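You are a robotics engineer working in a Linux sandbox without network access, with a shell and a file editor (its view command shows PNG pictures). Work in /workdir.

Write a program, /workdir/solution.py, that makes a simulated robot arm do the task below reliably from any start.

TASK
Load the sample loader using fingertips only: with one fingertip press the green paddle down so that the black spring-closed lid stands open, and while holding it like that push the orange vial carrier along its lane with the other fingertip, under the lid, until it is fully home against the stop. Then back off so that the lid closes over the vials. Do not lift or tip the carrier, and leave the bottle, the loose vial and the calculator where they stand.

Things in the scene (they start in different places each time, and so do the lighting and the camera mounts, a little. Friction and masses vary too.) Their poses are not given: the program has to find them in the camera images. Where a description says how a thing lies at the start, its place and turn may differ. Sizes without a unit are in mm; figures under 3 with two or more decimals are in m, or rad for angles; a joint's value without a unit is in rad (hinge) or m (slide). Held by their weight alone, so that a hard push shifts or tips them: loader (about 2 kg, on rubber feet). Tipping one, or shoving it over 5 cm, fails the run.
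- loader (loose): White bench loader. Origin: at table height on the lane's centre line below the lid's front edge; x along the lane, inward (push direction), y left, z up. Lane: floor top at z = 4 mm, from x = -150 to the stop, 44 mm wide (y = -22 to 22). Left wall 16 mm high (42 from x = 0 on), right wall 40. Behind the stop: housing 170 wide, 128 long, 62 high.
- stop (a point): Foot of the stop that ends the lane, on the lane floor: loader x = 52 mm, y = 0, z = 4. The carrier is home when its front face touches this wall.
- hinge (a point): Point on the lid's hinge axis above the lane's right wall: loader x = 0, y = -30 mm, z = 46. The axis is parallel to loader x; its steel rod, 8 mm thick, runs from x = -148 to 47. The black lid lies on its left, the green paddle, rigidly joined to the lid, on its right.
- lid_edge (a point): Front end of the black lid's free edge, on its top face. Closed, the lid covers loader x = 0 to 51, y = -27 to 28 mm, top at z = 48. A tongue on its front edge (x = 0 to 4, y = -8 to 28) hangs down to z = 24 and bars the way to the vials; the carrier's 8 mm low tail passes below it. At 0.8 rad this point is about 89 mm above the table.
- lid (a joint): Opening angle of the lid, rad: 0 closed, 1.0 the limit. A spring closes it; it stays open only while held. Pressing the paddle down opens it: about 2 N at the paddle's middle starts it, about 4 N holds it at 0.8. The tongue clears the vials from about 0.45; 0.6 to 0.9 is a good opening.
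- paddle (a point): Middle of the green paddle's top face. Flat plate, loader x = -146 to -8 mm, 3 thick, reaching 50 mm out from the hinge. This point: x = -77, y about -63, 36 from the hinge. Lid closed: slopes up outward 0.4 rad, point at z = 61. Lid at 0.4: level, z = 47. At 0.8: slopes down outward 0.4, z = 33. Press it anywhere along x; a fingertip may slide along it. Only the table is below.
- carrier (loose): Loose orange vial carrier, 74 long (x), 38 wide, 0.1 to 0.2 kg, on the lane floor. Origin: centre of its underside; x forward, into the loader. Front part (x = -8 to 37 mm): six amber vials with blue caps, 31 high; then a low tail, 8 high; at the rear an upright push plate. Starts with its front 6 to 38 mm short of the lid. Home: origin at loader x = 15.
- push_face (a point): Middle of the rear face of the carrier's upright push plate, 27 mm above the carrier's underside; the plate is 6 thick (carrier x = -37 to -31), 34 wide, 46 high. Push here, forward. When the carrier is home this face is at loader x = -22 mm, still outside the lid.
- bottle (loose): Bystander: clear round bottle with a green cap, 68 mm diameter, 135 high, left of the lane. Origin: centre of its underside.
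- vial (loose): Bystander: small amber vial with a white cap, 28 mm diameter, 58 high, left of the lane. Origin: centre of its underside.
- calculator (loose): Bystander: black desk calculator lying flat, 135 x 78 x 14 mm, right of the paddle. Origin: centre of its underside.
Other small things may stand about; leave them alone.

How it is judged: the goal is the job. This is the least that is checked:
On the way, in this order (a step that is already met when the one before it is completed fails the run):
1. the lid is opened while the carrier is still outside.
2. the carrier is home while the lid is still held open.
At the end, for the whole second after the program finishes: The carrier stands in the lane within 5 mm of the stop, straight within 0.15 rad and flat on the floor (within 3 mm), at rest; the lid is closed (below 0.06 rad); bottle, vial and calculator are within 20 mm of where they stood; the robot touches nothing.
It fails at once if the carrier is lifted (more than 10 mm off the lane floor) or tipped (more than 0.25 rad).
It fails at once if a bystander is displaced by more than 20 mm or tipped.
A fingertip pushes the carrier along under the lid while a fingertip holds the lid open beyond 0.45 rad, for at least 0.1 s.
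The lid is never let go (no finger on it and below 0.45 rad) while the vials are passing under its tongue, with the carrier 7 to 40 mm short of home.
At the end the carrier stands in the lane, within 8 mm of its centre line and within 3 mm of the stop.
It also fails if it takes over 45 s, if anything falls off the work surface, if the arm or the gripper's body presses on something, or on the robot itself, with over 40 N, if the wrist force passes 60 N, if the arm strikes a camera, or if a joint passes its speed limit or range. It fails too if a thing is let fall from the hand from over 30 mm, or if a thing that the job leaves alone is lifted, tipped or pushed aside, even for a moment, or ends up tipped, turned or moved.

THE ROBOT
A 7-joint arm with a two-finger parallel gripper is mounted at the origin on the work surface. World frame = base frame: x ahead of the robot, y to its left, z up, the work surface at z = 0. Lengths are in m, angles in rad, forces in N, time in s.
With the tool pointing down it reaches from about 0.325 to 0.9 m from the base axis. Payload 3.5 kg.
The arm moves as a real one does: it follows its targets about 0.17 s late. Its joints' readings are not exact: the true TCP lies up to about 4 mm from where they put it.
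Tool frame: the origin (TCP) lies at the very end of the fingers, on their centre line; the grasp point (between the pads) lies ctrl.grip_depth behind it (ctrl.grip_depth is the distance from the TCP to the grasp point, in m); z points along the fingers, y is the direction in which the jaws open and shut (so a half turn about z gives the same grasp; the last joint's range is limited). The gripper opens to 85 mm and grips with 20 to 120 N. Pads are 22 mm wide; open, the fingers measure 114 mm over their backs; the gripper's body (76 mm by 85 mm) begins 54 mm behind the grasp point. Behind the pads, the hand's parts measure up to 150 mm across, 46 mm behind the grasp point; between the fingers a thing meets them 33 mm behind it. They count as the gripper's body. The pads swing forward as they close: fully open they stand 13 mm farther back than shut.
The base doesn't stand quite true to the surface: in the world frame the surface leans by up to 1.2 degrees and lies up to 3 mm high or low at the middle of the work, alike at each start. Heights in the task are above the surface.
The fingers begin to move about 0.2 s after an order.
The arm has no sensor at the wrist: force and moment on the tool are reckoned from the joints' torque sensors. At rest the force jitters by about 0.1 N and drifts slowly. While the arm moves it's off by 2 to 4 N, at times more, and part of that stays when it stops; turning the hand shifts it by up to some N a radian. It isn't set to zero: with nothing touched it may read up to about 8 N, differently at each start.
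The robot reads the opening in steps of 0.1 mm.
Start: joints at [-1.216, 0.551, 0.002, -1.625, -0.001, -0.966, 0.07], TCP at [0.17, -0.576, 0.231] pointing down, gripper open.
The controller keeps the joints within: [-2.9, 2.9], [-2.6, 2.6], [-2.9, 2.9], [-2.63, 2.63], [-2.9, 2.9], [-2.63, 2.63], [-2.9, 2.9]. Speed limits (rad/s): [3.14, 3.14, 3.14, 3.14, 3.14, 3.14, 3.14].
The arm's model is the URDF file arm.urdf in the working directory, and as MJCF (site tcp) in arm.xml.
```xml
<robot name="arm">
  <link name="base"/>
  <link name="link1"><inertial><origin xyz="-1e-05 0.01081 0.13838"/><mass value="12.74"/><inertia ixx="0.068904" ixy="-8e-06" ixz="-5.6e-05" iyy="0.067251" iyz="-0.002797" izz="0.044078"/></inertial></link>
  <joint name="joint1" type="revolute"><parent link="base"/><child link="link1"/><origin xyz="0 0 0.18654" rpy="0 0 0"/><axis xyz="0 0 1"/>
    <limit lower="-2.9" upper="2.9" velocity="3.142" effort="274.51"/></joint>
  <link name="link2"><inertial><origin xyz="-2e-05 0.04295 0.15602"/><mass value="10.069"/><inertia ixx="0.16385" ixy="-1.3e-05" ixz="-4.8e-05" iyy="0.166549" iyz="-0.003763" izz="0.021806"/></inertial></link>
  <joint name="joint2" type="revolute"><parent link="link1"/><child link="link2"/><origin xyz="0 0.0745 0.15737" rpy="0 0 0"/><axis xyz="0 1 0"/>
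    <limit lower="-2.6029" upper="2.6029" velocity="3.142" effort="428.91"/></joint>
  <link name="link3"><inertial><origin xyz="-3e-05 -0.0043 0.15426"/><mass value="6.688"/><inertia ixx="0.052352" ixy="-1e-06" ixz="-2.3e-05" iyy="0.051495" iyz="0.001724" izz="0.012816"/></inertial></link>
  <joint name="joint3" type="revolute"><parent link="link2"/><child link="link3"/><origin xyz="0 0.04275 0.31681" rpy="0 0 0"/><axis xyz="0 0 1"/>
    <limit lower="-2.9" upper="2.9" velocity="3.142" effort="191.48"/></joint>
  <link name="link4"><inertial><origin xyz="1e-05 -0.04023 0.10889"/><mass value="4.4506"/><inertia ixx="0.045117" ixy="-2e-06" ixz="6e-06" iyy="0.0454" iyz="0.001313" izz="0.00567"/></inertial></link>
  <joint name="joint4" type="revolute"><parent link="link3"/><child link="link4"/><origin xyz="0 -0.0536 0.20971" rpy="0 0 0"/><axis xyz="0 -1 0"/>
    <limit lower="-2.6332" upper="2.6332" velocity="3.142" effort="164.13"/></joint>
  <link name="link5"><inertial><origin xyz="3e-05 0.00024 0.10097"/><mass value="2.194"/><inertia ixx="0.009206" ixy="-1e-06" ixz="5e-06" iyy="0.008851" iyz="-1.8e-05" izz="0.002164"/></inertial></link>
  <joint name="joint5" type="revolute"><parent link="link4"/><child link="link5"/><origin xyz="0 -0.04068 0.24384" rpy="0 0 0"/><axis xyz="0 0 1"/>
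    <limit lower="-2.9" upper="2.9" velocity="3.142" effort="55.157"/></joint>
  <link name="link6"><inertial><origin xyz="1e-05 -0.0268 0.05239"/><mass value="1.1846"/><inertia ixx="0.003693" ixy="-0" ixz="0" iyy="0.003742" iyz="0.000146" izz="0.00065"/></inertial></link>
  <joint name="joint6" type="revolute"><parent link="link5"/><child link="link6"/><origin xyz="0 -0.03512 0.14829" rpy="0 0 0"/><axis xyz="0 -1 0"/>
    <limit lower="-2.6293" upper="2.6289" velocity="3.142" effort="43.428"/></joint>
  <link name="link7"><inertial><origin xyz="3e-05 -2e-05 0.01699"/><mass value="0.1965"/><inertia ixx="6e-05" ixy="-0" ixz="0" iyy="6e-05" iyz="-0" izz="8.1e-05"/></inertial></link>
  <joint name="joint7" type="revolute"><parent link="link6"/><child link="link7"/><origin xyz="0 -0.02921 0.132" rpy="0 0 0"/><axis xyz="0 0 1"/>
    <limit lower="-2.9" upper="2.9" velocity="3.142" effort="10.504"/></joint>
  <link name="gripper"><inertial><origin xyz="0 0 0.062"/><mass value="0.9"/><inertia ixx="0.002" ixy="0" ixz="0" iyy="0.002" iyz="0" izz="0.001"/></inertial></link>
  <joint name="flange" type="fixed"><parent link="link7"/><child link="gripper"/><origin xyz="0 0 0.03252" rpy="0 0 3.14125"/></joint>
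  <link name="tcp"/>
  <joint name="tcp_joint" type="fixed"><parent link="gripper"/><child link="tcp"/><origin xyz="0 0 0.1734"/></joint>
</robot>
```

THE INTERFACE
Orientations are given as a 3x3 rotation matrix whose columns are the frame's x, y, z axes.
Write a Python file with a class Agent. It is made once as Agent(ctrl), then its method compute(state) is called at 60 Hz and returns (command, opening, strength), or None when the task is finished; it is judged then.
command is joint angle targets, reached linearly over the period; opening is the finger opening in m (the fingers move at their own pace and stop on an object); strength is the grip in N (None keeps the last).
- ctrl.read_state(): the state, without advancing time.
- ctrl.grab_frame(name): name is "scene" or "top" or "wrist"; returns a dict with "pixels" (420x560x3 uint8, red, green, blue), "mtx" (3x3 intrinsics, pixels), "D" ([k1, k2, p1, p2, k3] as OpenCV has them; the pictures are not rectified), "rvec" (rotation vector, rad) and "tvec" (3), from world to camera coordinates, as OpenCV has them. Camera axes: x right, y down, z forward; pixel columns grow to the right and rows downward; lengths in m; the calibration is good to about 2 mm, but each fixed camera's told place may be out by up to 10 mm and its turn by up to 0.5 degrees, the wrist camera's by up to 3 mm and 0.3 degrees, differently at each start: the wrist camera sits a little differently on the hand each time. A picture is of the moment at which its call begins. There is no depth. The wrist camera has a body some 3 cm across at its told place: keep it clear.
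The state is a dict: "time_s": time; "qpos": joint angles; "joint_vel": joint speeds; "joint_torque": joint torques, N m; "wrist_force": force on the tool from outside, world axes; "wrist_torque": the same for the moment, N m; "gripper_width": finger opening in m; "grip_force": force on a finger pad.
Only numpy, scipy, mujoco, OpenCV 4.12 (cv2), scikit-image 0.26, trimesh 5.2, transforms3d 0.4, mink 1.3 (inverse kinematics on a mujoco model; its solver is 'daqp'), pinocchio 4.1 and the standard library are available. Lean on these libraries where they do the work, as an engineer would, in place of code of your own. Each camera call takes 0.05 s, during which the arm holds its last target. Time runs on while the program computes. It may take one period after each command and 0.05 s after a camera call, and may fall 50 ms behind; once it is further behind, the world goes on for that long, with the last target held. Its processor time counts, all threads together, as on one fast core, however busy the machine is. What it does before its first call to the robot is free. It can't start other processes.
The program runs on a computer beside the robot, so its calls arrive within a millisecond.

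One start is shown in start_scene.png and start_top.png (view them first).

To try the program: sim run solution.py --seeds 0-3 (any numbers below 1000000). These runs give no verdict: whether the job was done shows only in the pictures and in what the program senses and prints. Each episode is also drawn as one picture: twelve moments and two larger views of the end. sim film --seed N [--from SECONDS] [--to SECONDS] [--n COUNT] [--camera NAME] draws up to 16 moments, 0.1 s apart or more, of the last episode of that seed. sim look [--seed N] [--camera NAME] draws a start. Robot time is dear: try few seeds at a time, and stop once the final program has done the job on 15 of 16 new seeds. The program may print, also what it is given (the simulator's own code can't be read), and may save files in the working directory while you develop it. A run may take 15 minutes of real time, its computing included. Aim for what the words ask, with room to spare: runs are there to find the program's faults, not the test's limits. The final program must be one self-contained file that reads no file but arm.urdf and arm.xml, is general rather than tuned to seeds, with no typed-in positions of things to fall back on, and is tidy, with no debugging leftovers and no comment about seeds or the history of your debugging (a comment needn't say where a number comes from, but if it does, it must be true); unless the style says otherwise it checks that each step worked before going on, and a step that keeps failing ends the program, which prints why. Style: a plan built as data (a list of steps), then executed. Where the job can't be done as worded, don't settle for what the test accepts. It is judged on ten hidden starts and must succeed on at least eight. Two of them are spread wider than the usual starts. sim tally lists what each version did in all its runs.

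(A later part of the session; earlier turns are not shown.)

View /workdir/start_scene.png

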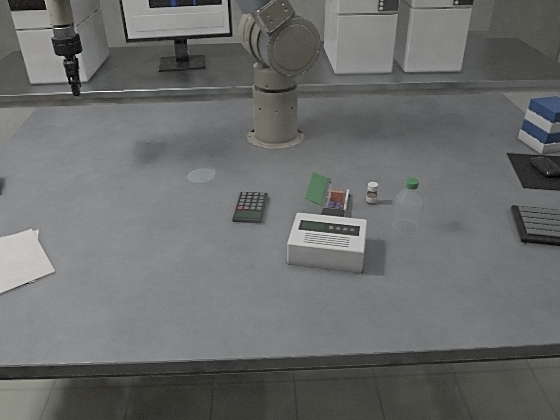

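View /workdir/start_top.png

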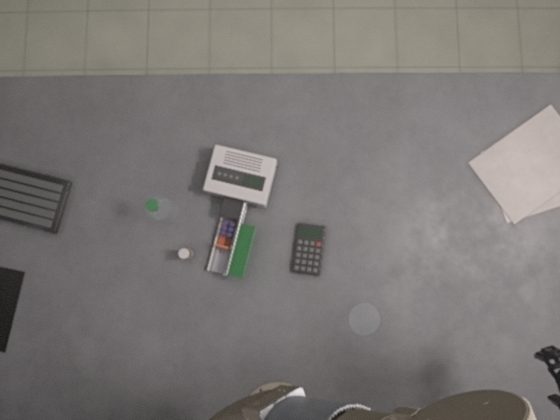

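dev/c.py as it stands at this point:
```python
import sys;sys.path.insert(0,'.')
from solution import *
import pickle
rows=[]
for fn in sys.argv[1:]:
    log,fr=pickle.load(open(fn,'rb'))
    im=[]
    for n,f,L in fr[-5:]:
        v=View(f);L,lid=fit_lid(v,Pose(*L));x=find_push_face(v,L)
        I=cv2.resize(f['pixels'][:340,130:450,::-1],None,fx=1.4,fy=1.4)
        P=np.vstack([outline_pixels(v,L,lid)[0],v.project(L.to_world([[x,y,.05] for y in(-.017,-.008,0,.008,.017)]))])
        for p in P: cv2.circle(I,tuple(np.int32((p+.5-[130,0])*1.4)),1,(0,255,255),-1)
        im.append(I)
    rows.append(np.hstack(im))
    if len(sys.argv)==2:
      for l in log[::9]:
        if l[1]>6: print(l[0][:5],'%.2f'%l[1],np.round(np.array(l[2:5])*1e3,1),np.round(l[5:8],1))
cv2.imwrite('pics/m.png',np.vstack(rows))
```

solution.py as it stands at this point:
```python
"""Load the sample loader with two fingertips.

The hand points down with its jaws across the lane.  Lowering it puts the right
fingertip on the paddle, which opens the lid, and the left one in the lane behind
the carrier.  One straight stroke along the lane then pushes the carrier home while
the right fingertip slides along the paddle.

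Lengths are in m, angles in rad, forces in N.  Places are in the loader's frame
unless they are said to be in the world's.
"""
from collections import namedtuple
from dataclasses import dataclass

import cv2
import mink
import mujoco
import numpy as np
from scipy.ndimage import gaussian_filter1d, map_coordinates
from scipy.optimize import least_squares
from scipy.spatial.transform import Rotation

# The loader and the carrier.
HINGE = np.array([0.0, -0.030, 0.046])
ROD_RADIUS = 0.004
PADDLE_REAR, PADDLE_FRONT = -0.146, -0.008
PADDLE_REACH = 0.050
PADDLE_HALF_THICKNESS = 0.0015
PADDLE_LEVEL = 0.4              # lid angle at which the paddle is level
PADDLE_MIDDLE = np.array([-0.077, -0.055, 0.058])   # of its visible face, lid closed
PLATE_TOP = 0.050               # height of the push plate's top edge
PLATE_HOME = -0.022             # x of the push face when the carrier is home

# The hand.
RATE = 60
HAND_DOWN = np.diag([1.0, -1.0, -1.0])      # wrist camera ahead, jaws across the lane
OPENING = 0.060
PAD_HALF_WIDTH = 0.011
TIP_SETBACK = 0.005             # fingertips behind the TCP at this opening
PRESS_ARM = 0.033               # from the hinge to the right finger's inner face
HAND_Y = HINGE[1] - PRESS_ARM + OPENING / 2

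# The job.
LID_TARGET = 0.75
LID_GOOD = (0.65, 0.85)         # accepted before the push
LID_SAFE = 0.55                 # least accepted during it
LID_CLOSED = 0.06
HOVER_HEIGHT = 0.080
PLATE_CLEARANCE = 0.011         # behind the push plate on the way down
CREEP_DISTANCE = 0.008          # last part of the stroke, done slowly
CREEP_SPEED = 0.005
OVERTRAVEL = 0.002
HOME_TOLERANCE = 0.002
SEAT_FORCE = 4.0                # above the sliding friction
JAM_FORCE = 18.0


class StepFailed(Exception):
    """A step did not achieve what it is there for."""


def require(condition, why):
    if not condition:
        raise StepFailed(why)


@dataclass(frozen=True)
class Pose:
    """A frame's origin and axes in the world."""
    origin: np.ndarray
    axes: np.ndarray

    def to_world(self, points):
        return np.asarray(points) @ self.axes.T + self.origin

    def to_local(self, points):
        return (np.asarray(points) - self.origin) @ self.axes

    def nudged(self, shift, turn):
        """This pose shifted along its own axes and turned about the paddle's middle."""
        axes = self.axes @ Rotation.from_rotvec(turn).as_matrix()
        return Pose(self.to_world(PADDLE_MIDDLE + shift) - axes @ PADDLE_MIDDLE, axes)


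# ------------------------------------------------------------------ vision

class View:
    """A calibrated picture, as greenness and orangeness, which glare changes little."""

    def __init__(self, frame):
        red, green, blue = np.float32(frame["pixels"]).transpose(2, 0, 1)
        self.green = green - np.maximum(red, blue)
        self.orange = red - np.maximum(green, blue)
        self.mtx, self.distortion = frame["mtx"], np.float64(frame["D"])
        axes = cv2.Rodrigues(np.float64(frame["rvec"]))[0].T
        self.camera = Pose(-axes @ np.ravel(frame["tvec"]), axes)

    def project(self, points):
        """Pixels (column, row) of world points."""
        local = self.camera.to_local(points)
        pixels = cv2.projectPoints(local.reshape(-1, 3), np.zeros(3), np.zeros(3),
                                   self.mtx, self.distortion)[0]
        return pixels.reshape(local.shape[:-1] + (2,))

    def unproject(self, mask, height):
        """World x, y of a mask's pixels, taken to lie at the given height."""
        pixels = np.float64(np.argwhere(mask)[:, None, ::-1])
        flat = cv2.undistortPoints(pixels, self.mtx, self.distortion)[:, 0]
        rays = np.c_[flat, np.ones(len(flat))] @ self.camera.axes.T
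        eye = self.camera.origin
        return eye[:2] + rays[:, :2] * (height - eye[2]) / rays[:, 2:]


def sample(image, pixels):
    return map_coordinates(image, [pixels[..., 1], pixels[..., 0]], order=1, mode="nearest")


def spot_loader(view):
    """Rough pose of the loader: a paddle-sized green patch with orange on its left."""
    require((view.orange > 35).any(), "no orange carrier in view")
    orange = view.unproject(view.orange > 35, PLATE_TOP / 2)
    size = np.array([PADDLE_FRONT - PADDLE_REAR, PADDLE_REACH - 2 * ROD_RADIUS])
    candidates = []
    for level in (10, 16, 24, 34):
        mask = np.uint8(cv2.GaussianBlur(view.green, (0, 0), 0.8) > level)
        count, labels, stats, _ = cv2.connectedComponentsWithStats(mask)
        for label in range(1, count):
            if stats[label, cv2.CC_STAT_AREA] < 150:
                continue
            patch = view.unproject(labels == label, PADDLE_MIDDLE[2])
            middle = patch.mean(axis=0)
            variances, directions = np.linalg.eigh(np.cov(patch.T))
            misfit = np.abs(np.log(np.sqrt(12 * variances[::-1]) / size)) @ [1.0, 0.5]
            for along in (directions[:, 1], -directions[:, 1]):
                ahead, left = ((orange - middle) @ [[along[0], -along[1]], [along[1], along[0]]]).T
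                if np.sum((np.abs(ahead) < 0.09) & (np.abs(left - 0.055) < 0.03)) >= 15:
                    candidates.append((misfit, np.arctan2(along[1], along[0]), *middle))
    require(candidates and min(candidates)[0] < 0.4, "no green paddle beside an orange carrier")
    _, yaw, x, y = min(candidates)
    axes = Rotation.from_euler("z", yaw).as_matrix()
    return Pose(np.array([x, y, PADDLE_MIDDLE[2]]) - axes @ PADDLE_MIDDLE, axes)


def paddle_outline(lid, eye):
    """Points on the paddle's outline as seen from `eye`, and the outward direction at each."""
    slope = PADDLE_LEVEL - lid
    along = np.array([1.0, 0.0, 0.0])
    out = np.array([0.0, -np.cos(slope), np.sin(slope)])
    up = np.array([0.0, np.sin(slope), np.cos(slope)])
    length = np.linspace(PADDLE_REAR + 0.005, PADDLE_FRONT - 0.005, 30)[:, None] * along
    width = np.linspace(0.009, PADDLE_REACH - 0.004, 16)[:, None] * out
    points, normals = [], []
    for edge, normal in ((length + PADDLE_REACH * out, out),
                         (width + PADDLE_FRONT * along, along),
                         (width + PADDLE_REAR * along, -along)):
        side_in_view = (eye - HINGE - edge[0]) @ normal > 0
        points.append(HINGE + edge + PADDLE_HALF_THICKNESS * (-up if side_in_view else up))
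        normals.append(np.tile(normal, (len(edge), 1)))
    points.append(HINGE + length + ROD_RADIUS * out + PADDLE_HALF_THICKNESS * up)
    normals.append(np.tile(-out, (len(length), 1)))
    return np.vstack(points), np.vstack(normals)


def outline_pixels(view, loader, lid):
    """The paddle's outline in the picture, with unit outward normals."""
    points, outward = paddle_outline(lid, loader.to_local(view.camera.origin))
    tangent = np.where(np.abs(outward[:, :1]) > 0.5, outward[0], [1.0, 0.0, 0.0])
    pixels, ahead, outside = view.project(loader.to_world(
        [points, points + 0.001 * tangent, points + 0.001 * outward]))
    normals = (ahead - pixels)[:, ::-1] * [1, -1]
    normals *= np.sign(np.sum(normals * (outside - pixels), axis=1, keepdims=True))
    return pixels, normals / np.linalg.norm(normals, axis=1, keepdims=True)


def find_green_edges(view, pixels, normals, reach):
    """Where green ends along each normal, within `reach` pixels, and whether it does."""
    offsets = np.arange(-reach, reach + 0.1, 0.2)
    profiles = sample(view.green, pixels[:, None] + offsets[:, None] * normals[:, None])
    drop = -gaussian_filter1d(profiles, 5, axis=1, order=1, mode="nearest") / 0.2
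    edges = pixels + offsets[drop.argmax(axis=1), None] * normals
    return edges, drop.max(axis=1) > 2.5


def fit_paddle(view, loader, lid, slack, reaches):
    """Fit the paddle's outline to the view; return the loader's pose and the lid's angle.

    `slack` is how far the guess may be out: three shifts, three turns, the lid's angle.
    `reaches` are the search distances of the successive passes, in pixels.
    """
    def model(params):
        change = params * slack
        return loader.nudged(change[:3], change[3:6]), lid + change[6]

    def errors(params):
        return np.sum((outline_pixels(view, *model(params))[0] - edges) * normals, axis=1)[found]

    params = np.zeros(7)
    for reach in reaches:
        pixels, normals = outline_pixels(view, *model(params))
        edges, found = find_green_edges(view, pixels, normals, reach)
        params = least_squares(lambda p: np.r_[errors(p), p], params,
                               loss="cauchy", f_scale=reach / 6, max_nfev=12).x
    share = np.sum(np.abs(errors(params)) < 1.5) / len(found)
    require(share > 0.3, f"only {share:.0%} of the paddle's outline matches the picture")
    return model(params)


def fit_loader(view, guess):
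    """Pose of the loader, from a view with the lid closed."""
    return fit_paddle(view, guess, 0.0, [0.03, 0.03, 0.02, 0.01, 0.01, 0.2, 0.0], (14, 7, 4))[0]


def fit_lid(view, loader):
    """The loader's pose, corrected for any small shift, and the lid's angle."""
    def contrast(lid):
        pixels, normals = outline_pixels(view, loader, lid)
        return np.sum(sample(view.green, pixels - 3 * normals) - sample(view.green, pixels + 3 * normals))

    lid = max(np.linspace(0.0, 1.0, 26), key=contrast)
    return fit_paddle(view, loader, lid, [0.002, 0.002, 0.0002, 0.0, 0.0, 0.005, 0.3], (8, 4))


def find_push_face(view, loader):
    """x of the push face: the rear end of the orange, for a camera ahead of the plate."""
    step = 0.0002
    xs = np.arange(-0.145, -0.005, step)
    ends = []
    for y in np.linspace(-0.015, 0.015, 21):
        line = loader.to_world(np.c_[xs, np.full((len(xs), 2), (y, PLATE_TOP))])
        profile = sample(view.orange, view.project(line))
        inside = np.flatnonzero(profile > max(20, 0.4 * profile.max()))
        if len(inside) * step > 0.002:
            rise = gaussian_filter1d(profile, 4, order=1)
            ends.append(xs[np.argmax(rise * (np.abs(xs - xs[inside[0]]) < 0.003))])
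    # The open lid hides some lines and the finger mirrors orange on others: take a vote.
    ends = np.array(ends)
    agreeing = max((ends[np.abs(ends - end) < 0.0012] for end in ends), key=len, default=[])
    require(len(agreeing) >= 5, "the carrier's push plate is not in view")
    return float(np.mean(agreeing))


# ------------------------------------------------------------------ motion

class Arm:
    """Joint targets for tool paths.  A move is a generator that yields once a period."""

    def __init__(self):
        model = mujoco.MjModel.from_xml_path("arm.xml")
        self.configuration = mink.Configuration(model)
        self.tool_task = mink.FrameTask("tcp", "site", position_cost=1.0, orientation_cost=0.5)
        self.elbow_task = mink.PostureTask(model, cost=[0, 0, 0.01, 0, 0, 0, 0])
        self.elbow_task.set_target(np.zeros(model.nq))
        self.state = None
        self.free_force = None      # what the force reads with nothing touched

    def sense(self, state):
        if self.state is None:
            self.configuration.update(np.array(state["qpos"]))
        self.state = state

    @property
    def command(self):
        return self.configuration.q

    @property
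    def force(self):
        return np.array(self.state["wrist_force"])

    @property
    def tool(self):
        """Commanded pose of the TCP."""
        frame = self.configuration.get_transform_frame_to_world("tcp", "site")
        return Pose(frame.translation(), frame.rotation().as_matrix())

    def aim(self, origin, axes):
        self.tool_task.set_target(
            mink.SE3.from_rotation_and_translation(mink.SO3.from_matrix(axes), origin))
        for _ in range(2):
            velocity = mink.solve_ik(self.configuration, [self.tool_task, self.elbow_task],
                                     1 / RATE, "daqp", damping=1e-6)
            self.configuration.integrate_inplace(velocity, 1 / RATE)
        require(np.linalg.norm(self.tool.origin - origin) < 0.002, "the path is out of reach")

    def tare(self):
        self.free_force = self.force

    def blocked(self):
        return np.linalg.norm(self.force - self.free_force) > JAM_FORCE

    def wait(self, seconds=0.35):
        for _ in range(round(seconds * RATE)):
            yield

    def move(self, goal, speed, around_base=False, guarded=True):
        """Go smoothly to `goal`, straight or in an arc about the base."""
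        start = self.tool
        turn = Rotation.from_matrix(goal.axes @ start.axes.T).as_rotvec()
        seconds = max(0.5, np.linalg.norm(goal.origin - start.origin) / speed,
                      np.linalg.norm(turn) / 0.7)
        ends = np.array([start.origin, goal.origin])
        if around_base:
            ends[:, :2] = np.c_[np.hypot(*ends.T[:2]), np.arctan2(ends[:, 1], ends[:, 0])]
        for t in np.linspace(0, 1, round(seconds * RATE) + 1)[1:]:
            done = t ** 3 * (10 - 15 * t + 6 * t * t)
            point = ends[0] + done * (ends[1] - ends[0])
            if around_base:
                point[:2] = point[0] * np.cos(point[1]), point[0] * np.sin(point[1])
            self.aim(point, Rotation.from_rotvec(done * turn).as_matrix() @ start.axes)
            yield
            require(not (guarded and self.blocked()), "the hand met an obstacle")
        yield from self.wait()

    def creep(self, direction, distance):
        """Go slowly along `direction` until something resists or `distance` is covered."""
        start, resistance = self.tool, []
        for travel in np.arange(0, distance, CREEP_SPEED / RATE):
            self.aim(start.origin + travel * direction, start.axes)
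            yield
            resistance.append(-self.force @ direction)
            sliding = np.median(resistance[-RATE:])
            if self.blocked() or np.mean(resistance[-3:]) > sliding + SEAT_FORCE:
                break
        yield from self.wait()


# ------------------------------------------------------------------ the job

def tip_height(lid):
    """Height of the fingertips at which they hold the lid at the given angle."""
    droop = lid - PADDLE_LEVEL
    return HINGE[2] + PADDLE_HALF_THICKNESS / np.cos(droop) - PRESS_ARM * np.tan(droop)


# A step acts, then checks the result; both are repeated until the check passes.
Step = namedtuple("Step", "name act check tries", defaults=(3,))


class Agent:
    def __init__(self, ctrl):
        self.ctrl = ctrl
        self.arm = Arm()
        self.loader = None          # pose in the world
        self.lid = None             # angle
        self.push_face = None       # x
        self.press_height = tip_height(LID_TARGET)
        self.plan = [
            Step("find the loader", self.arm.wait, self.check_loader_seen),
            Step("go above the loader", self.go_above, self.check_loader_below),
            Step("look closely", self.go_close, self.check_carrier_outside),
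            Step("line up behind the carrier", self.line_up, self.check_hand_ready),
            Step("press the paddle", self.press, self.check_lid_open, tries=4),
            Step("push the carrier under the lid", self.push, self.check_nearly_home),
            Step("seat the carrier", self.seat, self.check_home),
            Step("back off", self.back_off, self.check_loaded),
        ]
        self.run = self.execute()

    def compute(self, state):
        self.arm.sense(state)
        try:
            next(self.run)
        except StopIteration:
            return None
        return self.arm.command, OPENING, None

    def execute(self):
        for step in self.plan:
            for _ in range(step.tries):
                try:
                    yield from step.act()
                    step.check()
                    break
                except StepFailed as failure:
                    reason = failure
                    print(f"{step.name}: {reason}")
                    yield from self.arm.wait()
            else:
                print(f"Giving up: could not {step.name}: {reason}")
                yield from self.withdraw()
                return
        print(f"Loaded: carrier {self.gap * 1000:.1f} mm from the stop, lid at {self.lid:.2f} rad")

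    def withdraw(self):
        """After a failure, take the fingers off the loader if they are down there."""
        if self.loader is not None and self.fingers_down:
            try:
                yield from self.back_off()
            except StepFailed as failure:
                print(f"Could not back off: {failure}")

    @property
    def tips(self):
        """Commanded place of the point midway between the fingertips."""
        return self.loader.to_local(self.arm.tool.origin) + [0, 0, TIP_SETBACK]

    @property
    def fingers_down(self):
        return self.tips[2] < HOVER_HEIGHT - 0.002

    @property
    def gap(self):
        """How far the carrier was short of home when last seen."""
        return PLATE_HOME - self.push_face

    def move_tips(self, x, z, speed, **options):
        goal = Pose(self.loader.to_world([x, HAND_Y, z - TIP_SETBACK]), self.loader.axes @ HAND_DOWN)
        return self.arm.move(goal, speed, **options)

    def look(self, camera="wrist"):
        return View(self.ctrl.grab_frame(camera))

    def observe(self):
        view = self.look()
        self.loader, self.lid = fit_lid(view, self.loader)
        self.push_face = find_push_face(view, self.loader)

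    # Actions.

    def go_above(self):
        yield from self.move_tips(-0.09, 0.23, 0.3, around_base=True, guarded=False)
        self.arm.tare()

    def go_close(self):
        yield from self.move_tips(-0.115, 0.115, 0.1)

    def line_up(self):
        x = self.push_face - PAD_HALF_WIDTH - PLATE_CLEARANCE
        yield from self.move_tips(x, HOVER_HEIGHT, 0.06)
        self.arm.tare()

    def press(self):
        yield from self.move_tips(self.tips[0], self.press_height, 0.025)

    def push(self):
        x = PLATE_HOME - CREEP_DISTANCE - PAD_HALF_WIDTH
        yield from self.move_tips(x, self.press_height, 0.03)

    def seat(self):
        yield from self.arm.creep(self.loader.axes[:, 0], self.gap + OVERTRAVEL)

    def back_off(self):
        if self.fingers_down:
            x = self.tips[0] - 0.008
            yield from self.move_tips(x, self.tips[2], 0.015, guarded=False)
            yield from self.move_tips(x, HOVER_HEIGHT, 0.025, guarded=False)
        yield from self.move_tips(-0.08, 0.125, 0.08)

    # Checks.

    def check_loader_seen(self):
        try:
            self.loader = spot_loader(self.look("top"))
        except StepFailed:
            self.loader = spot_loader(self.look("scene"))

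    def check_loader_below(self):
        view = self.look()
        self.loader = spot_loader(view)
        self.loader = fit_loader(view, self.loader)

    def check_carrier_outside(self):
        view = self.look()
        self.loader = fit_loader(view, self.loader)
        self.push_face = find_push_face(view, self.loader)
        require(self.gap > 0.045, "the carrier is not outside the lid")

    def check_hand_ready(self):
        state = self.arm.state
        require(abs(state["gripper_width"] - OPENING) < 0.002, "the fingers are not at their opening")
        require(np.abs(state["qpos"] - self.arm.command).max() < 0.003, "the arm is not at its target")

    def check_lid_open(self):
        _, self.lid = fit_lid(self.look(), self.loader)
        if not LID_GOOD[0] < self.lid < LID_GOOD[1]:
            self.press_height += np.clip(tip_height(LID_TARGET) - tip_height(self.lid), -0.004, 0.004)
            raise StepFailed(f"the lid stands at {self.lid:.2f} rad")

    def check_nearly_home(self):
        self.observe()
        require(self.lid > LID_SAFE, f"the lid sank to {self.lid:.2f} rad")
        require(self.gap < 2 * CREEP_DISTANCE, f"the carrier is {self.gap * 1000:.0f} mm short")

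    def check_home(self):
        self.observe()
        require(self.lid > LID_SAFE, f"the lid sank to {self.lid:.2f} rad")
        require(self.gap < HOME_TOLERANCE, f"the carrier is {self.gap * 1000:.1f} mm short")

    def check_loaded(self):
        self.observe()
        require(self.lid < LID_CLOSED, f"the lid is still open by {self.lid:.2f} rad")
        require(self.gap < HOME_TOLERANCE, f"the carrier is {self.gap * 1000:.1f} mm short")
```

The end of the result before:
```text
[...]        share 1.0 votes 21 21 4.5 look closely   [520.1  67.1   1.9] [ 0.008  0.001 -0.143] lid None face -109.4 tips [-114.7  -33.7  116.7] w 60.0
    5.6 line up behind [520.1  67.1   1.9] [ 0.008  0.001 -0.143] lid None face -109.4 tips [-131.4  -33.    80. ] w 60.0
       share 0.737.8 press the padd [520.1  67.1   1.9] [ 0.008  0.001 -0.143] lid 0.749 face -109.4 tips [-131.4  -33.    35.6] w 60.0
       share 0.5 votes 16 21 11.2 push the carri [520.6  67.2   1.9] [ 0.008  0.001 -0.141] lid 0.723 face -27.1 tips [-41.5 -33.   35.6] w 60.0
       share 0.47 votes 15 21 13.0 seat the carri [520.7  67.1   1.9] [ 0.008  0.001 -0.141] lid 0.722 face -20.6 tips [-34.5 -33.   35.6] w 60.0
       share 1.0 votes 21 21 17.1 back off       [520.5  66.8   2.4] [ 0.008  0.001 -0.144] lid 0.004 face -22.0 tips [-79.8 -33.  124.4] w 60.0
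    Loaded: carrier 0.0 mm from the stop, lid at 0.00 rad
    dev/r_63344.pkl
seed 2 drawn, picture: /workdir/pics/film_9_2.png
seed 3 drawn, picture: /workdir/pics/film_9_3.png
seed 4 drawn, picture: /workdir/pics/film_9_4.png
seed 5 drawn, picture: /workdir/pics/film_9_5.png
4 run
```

```bash
cd /workdir; python3 - <<'E'
s=open('solution.py').read()
s=s.replace("HOME_TOLERANCE = 0.002\n","SEAT_TOLERANCE = 0.001          # gap accepted while the finger still presses\nHOME_TOLERANCE = 0.002          # gap accepted at the end\n")
a=s.index("def check_home");s=s[:a]+s[a:].replace("HOME_TOLERANCE","SEAT_TOLERANCE",1)
open('solution.py','w').write(s)
E
python3 dev/c.py dev/r_5929.pkl dev/r_18784.pkl dev/r_26529.pkl dev/r_63344.pkl
cat > dev/d.py <<'E'
import sys;sys.path.insert(0,'.')
from solution import *
import pickle,itertools
for n in(5929,18784,26529,63344):
    log,_=pickle.load(open(f'dev/r_{n}.pkl','rb'))
    f=np.array([l[5:8] for l in log if l[0].startswith('seat')]);print(np.round(f[::-6,0][:12][::-1],1))
    F=np.array([l[5:8] for l in log if l[0][:4] in('pres','push','seat')]);print('max vs tare',np.linalg.norm(F-F[0],axis=1).max())
q0=np.array([-1.216,0.551,0.002,-1.625,-0.001,-0.966,0.07]);worst=0
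for x,y,yaw in itertools.product((.42,.46,.6,.8),(-.35,0,.35),(-.8,0,.8)):
    a=Agent(None);a.arm.sense(dict(qpos=q0,wrist_force=np.zeros(3)));a.loader=Pose(np.array([x,y,0]),Rotation.from_euler('z',yaw).as_matrix());a.push_face=-.112;Q=[]
    try:
        for act in(a.go_above,a.go_close,a.line_up,a.press,a.push,a.back_off):
            for _ in act():Q.append(a.arm.command)
    except StepFailed as e: print(x,y,yaw,act.__name__,e,np.round(a.arm.tool.origin,3))
    Q=np.array(Q);worst=max(worst,np.abs(np.diff(Q,axis=0)).max()*60)
    if np.abs(Q[:,3]).max()>2.55: print(x,y,yaw,np.abs(Q).max(0).round(2))
print(worst)
E
python3 dev/d.py
```

View /workdir/pics/m.png

```text
[-4.9 -4.  -4.6 -4.  -4.4 -4.  -4.8 -3.8 -4.2 -5.  -5.3 -5.3]
max vs tare 8.244778438733968
[-6.  -6.8 -5.7 -6.5 -5.9 -6.6 -6.4 -7.  -7.8 -8.5 -8.5 -8.5]
max vs tare 8.986643233159512
[-5.  -4.6 -4.8 -4.5 -4.1 -4.5 -4.1 -4.1 -4.4 -4.7 -5.1 -5.1]
max vs tare 7.736620504951497
[-5.1 -5.4 -4.7 -5.  -4.9 -4.8 -4.9 -5.2 -5.1 -6.3 -6.7 -6.7]
max vs tare 8.660329058220091
0.42 0 0 [1.21 0.67 0.   2.58 0.01 0.97 0.07]
1.286673867934618
```

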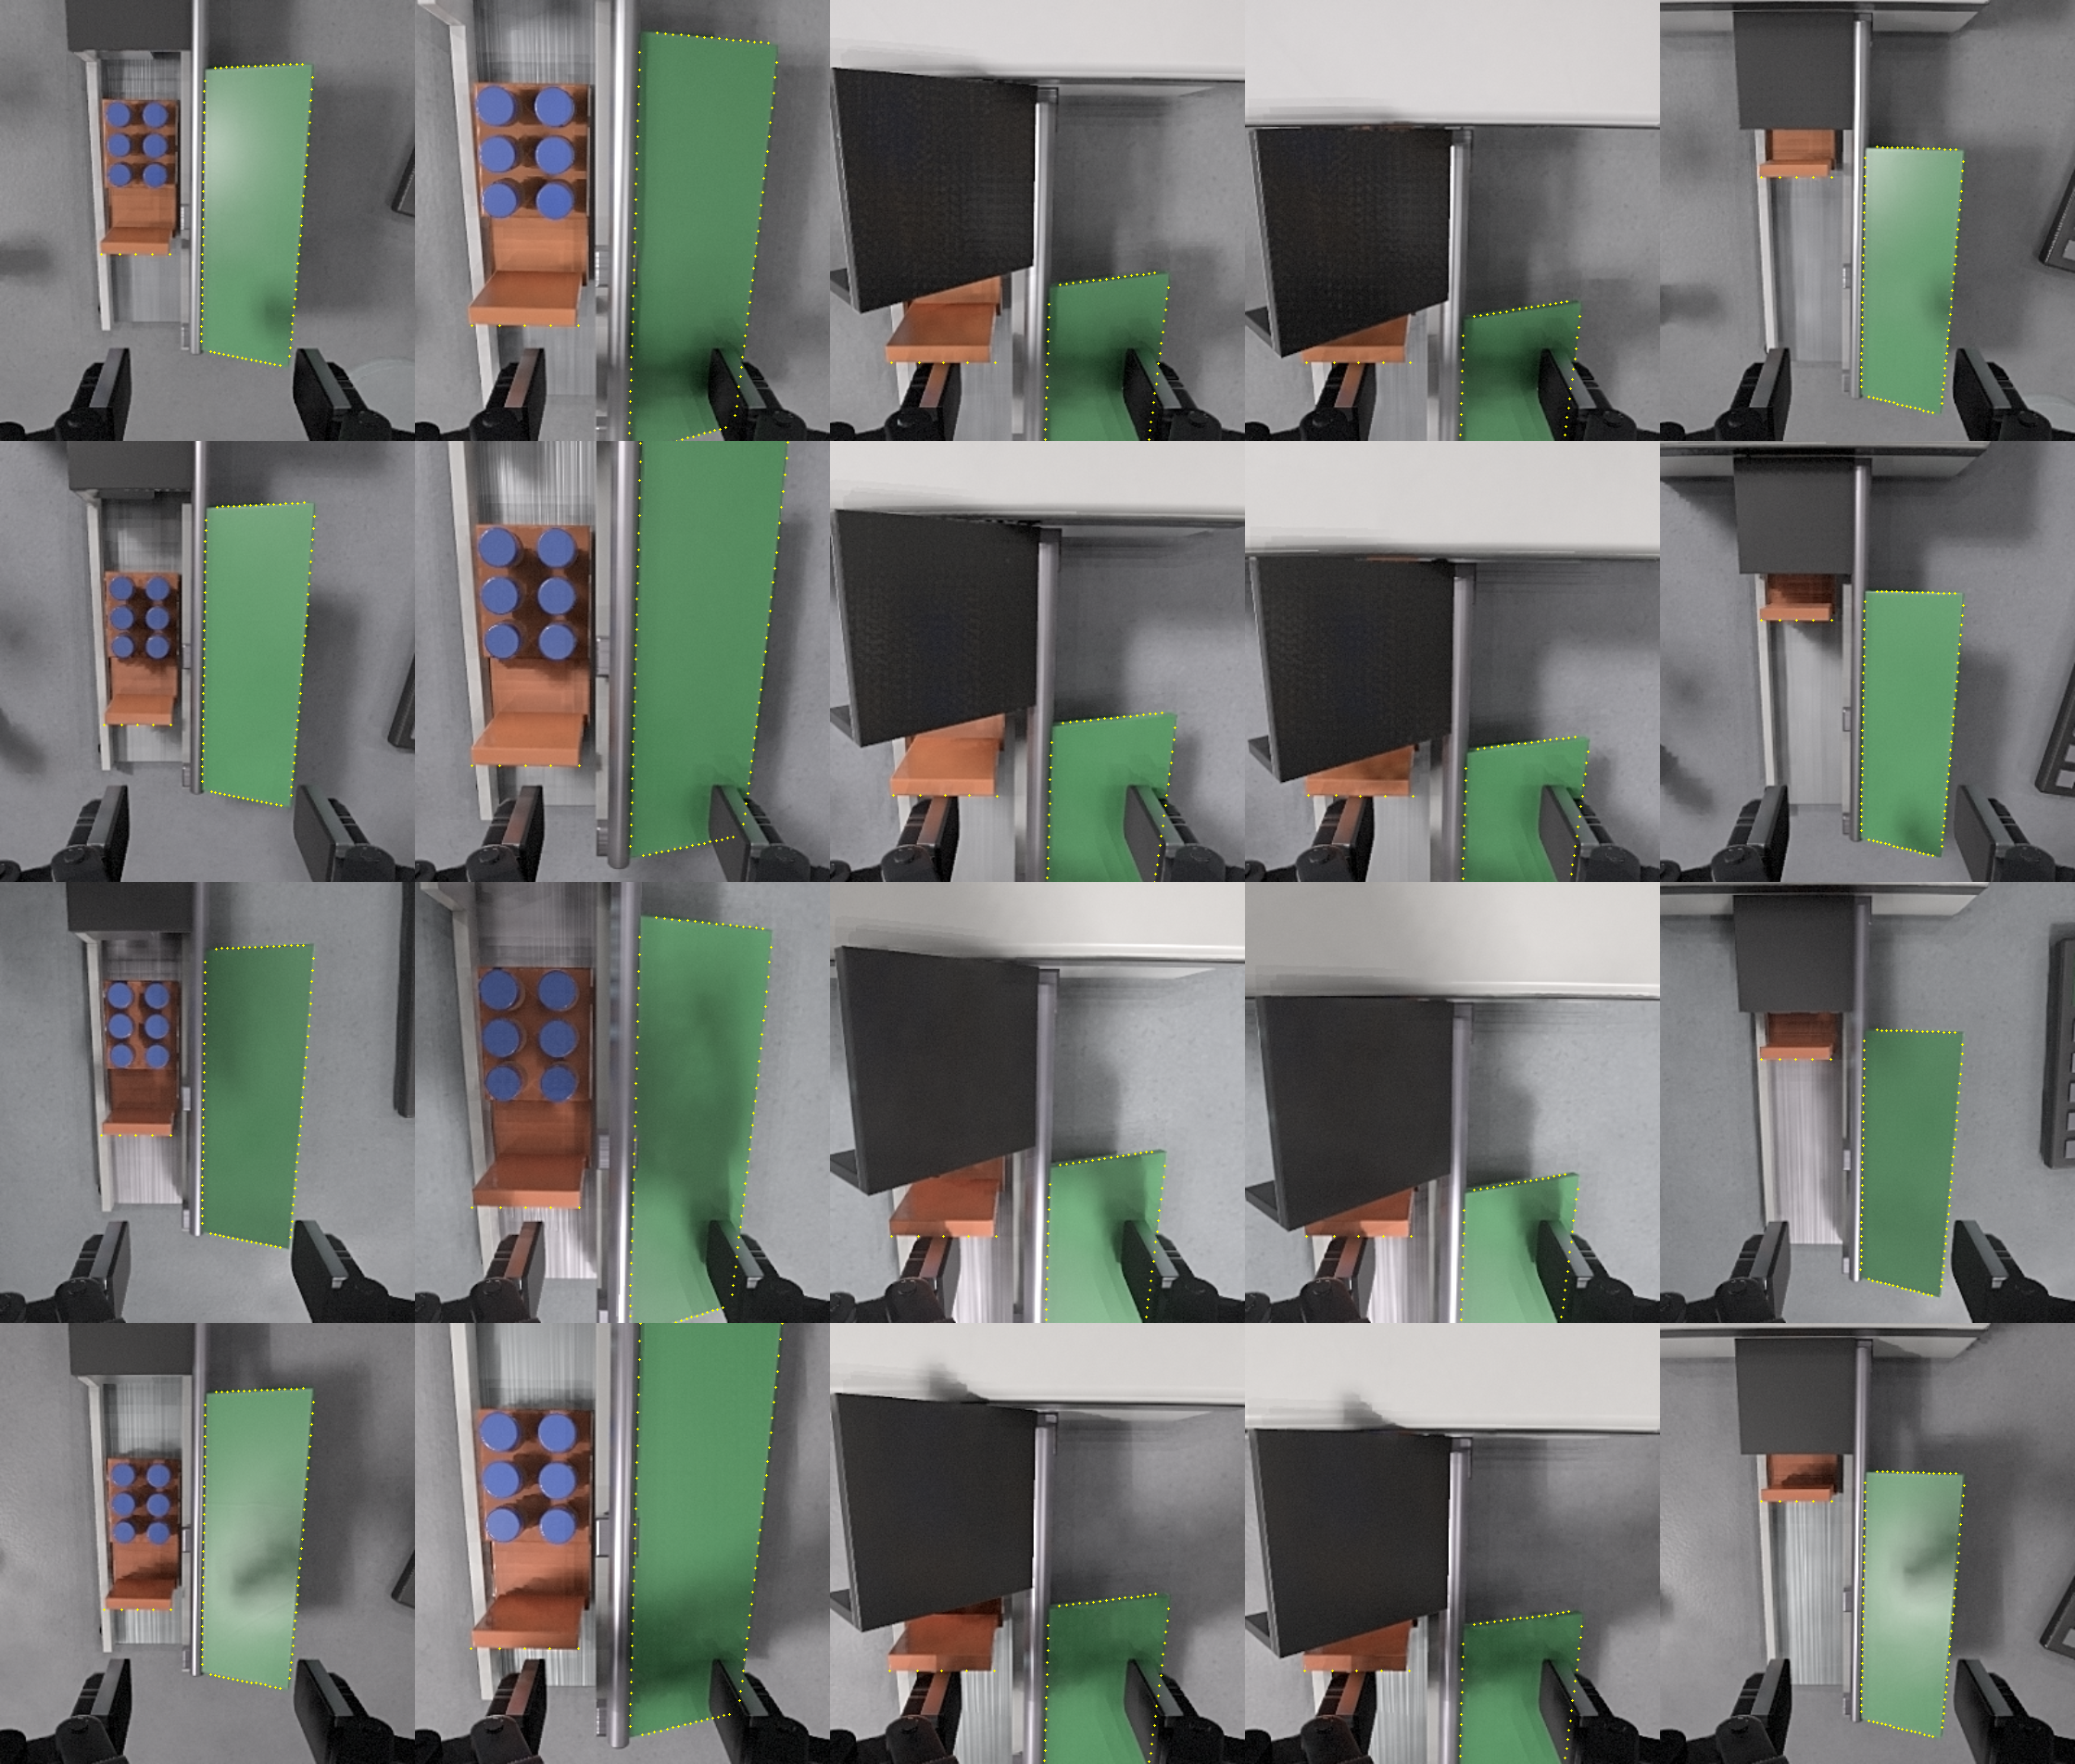

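```bash
cd /workdir; sim run solution.py --seeds 100-107
```

```text
seed 100: ran (18.55 s)
  peaks (forces smoothed over 0.04 s; joint_speed as a share of its limit): {'wrist_N': 12.4, 'joint_speed': 0.34}
  printed:
    Loaded: carrier 0.0 mm from the stop, lid at -0.00 rad
seed 101: ran (18.93 s)
  peaks (forces smoothed over 0.04 s; joint_speed as a share of its limit): {'wrist_N': 9.38, 'joint_speed': 0.31}
  printed:
    Loaded: carrier -0.3 mm from the stop, lid at -0.01 rad
seed 102: ran (18.05 s)
  peaks (forces smoothed over 0.04 s; joint_speed as a share of its limit): {'wrist_N': 8.61, 'joint_speed': 0.32}
  printed:
    Loaded: carrier -0.2 mm from the stop, lid at -0.01 rad
seed 103: ran (18.58 s)
  peaks (forces smoothed over 0.04 s; joint_speed as a share of its limit): {'wrist_N': 8.54, 'joint_speed': 0.26}
  printed:
    Loaded: carrier -0.2 mm from the stop, lid at 0.00 rad
seed 104: ran (19.0 s)
  peaks (forces smoothed over 0.04 s; joint_speed as a share of its limit): {'wrist_N': 10.5, 'joint_speed': 0.33}
  printed:
    Loaded: carrier -0.2 mm from the stop, lid at 0.01 rad
seed 105: ran (18.98 s)
  peaks (forces smoothed over 0.04 s; joint_speed as a share of its limit): {'wrist_N': 9.93, 'joint_speed': 0.36}
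  printed:
    Loaded: carrier 0.1 mm from the stop, lid at -0.00 rad
seed 106: ran (17.48 s)
  peaks (forces smoothed over 0.04 s; joint_speed as a share of its limit): {'wrist_N': 6.26, 'joint_speed': 0.28}
  printed:
    Loaded: carrier -0.1 mm from the stop, lid at -0.01 rad
seed 107: ran (18.42 s)
  peaks (forces smoothed over 0.04 s; joint_speed as a share of its limit): {'wrist_N': 7.95, 'joint_speed': 0.31}
  printed:
    Loaded: carrier -0.2 mm from the stop, lid at -0.01 rad
seed 100 drawn, picture: /workdir/pics/film_17_100.png
seed 101 drawn, picture: /workdir/pics/film_17_101.png
seed 102 drawn, picture: /workdir/pics/film_17_102.png
seed 103 drawn, picture: /workdir/pics/film_17_103.png
seed 104 drawn, picture: /workdir/pics/film_17_104.png
seed 105 drawn, picture: /workdir/pics/film_17_105.png
seed 106 drawn, picture: /workdir/pics/film_17_106.png
seed 107 drawn, picture: /workdir/pics/film_17_107.png
8 run
```

```bash
cd /workdir; sim run solution.py --seeds 108-115 | grep -v drawn; python3 - <<'E'
import cv2,glob,numpy as np
T=[]
for s in range(100,116):
    I=cv2.imread(glob.glob(f'pics/film_*_{s}.png')[0])
    a=I[70:200,90:290];b=I[520:650,990:1190]
    w=cv2.resize(I[675:1025,0:600],(446,260));t=np.hstack([np.vstack([a,b]),w]);cv2.putText(t,str(s),(205,20),0,.6,(0,255,255),2);T.append(t)
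T+= [0*t]*2
cv2.imwrite('pics/m.png',np.vstack([np.hstack(T[i:i+3]) for i in range(0,18,3)]))
E
sim film --seed 100 --from 6 --to 17 --n 16 --camera wrist
```

View /workdir/pics/m.png

```text
seed 108: ran (19.6 s)
  peaks (forces smoothed over 0.04 s; joint_speed as a share of its limit): {'wrist_N': 11.94, 'joint_speed': 0.37}
  printed:
    Loaded: carrier -0.1 mm from the stop, lid at 0.00 rad
seed 109: ran (18.08 s)
  peaks (forces smoothed over 0.04 s; joint_speed as a share of its limit): {'wrist_N': 9.09, 'joint_speed': 0.37}
  printed:
    Loaded: carrier 0.1 mm from the stop, lid at -0.01 rad
seed 110: ran (19.25 s)
  peaks (forces smoothed over 0.04 s; joint_speed as a share of its limit): {'wrist_N': 8.48, 'joint_speed': 0.34}
  printed:
    Loaded: carrier -0.2 mm from the stop, lid at -0.01 rad
seed 111: ran (18.4 s)
  peaks (forces smoothed over 0.04 s; joint_speed as a share of its limit): {'wrist_N': 9.7, 'joint_speed': 0.3}
  printed:
    Loaded: carrier -0.2 mm from the stop, lid at -0.01 rad
seed 112: ran (19.35 s)
  peaks (forces smoothed over 0.04 s; joint_speed as a share of its limit): {'wrist_N': 11.95, 'joint_speed': 0.37}
  printed:
    Loaded: carrier -0.1 mm from the stop, lid at 0.00 rad
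seed 113: ran (18.13 s)
  peaks (forces smoothed over 0.04 s; joint_speed as a share of its limit): {'wrist_N': 8.2, 'joint_speed': 0.34}
  printed:
    Loaded: carrier -0.3 mm from the stop, lid at -0.00 rad
seed 114: ran (18.6 s)
  peaks (forces smoothed over 0.04 s; joint_speed as a share of its limit): {'wrist_N': 9.87, 'joint_speed': 0.25}
  printed:
    Loaded: carrier -0.3 mm from the stop, lid at -0.00 rad
seed 115: ran (18.97 s)
  peaks (forces smoothed over 0.04 s; joint_speed as a share of its limit): {'wrist_N': 9.68, 'joint_speed': 0.27}
  printed:
    Loaded: carrier -0.2 mm from the stop, lid at -0.00 rad
8 run
picture: /workdir/pics/part_0_100.png
```

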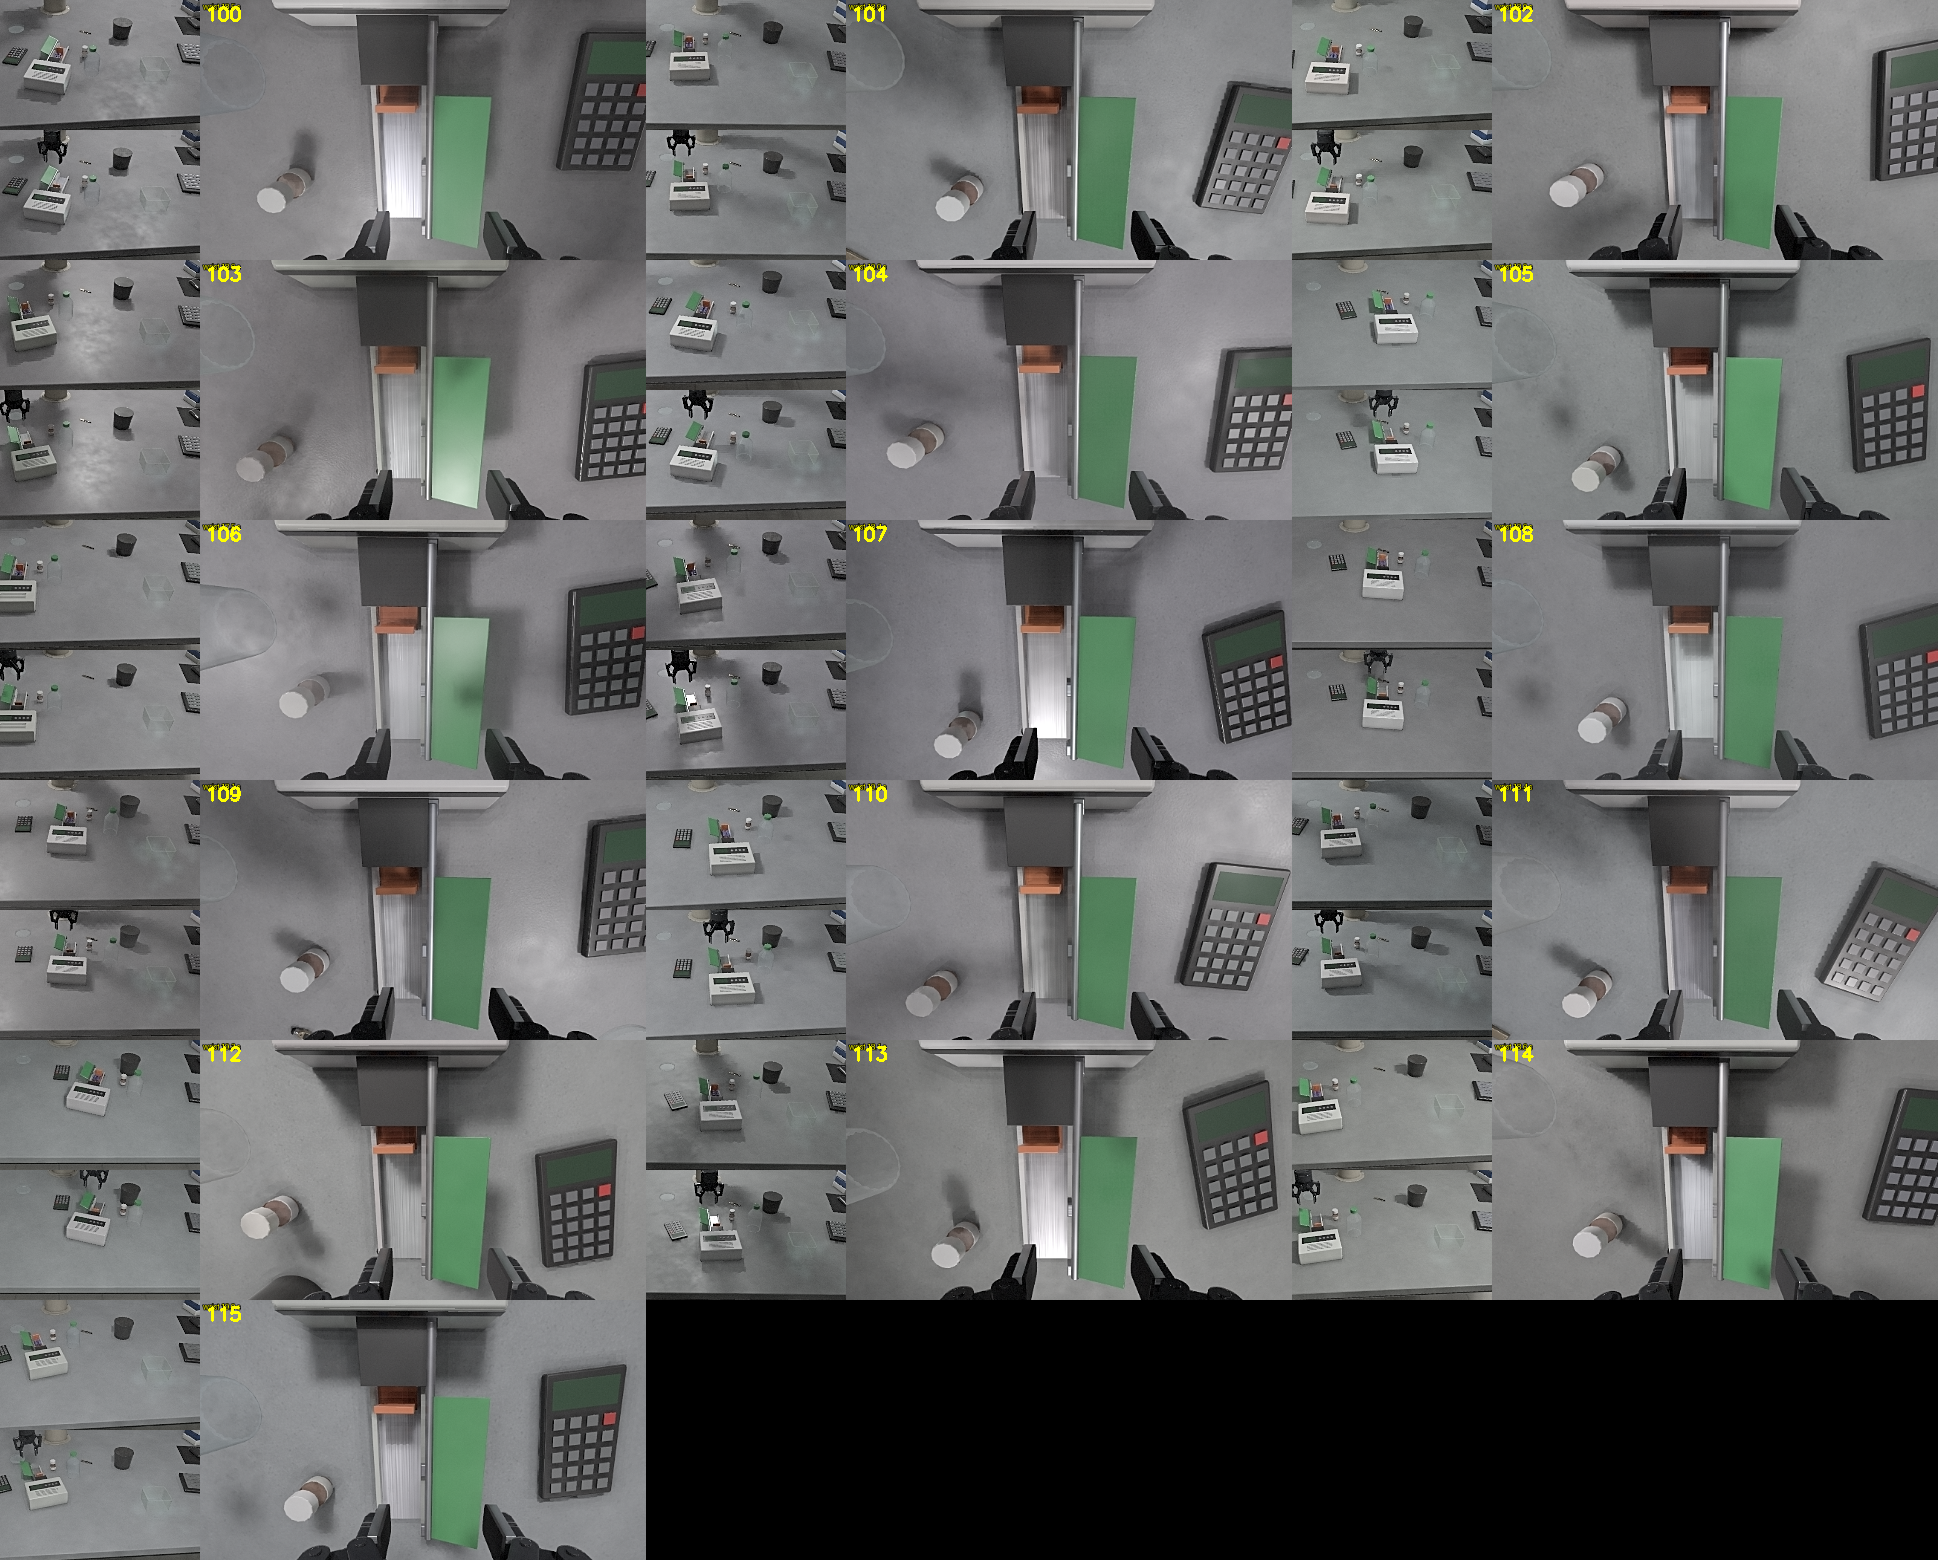

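```bash
cd /workdir; sim film --seed 112 --from 3 --to 19 --n 6 --camera scene; sim tally solution.py; ls pics | grep part; grep -n -i -e seed -e debug solution.py
```

View /workdir/pics/part_0_100.png

```text
picture: /workdir/pics/part_1_112.png
version 1, dev/probe0.py: 1 runs, on seeds 1; peak wrist force 0 N, highest fall 0 mm, largest shift of a thing to be left alone 0 mm
version 2, dev/probe1.py: 3 runs, on seeds 1-3; peak wrist force 1 N, highest fall 0 mm, largest shift of a thing to be left alone 0 mm
version 3, dev/logged.py: 1 runs, on seeds 1; peak wrist force 10 N, highest fall 0 mm, largest shift of a thing to be left alone 0 mm
version 4, dev/logged.py: 4 runs, on seeds 2-5; peak wrist force 9 N, highest fall 0 mm, largest shift of a thing to be left alone 0 mm
version 5, solution.py as it stands: 16 runs, on seeds 100-115; peak wrist force 12 N, highest fall 0 mm, largest shift of a thing to be left alone 0 mm
part_0_100.png
part_1_112.png
```

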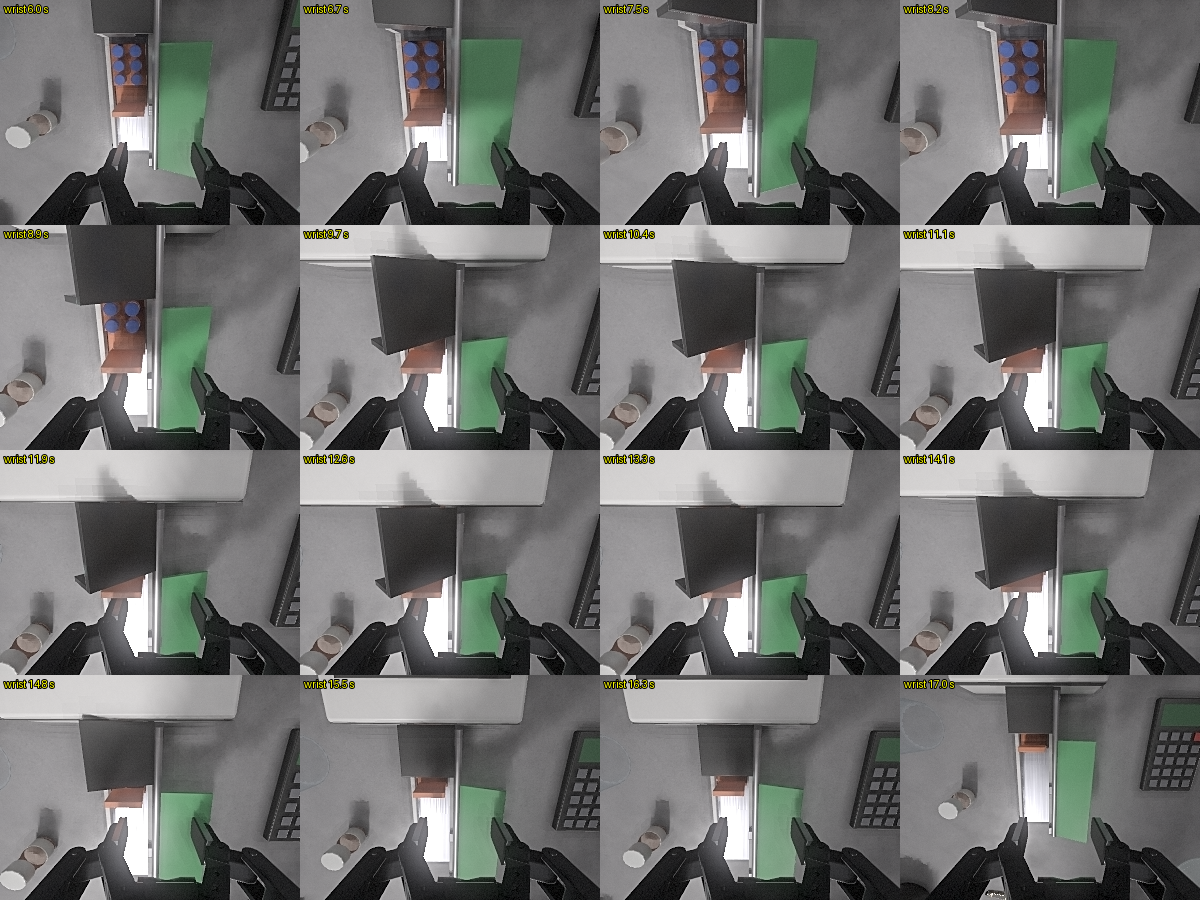

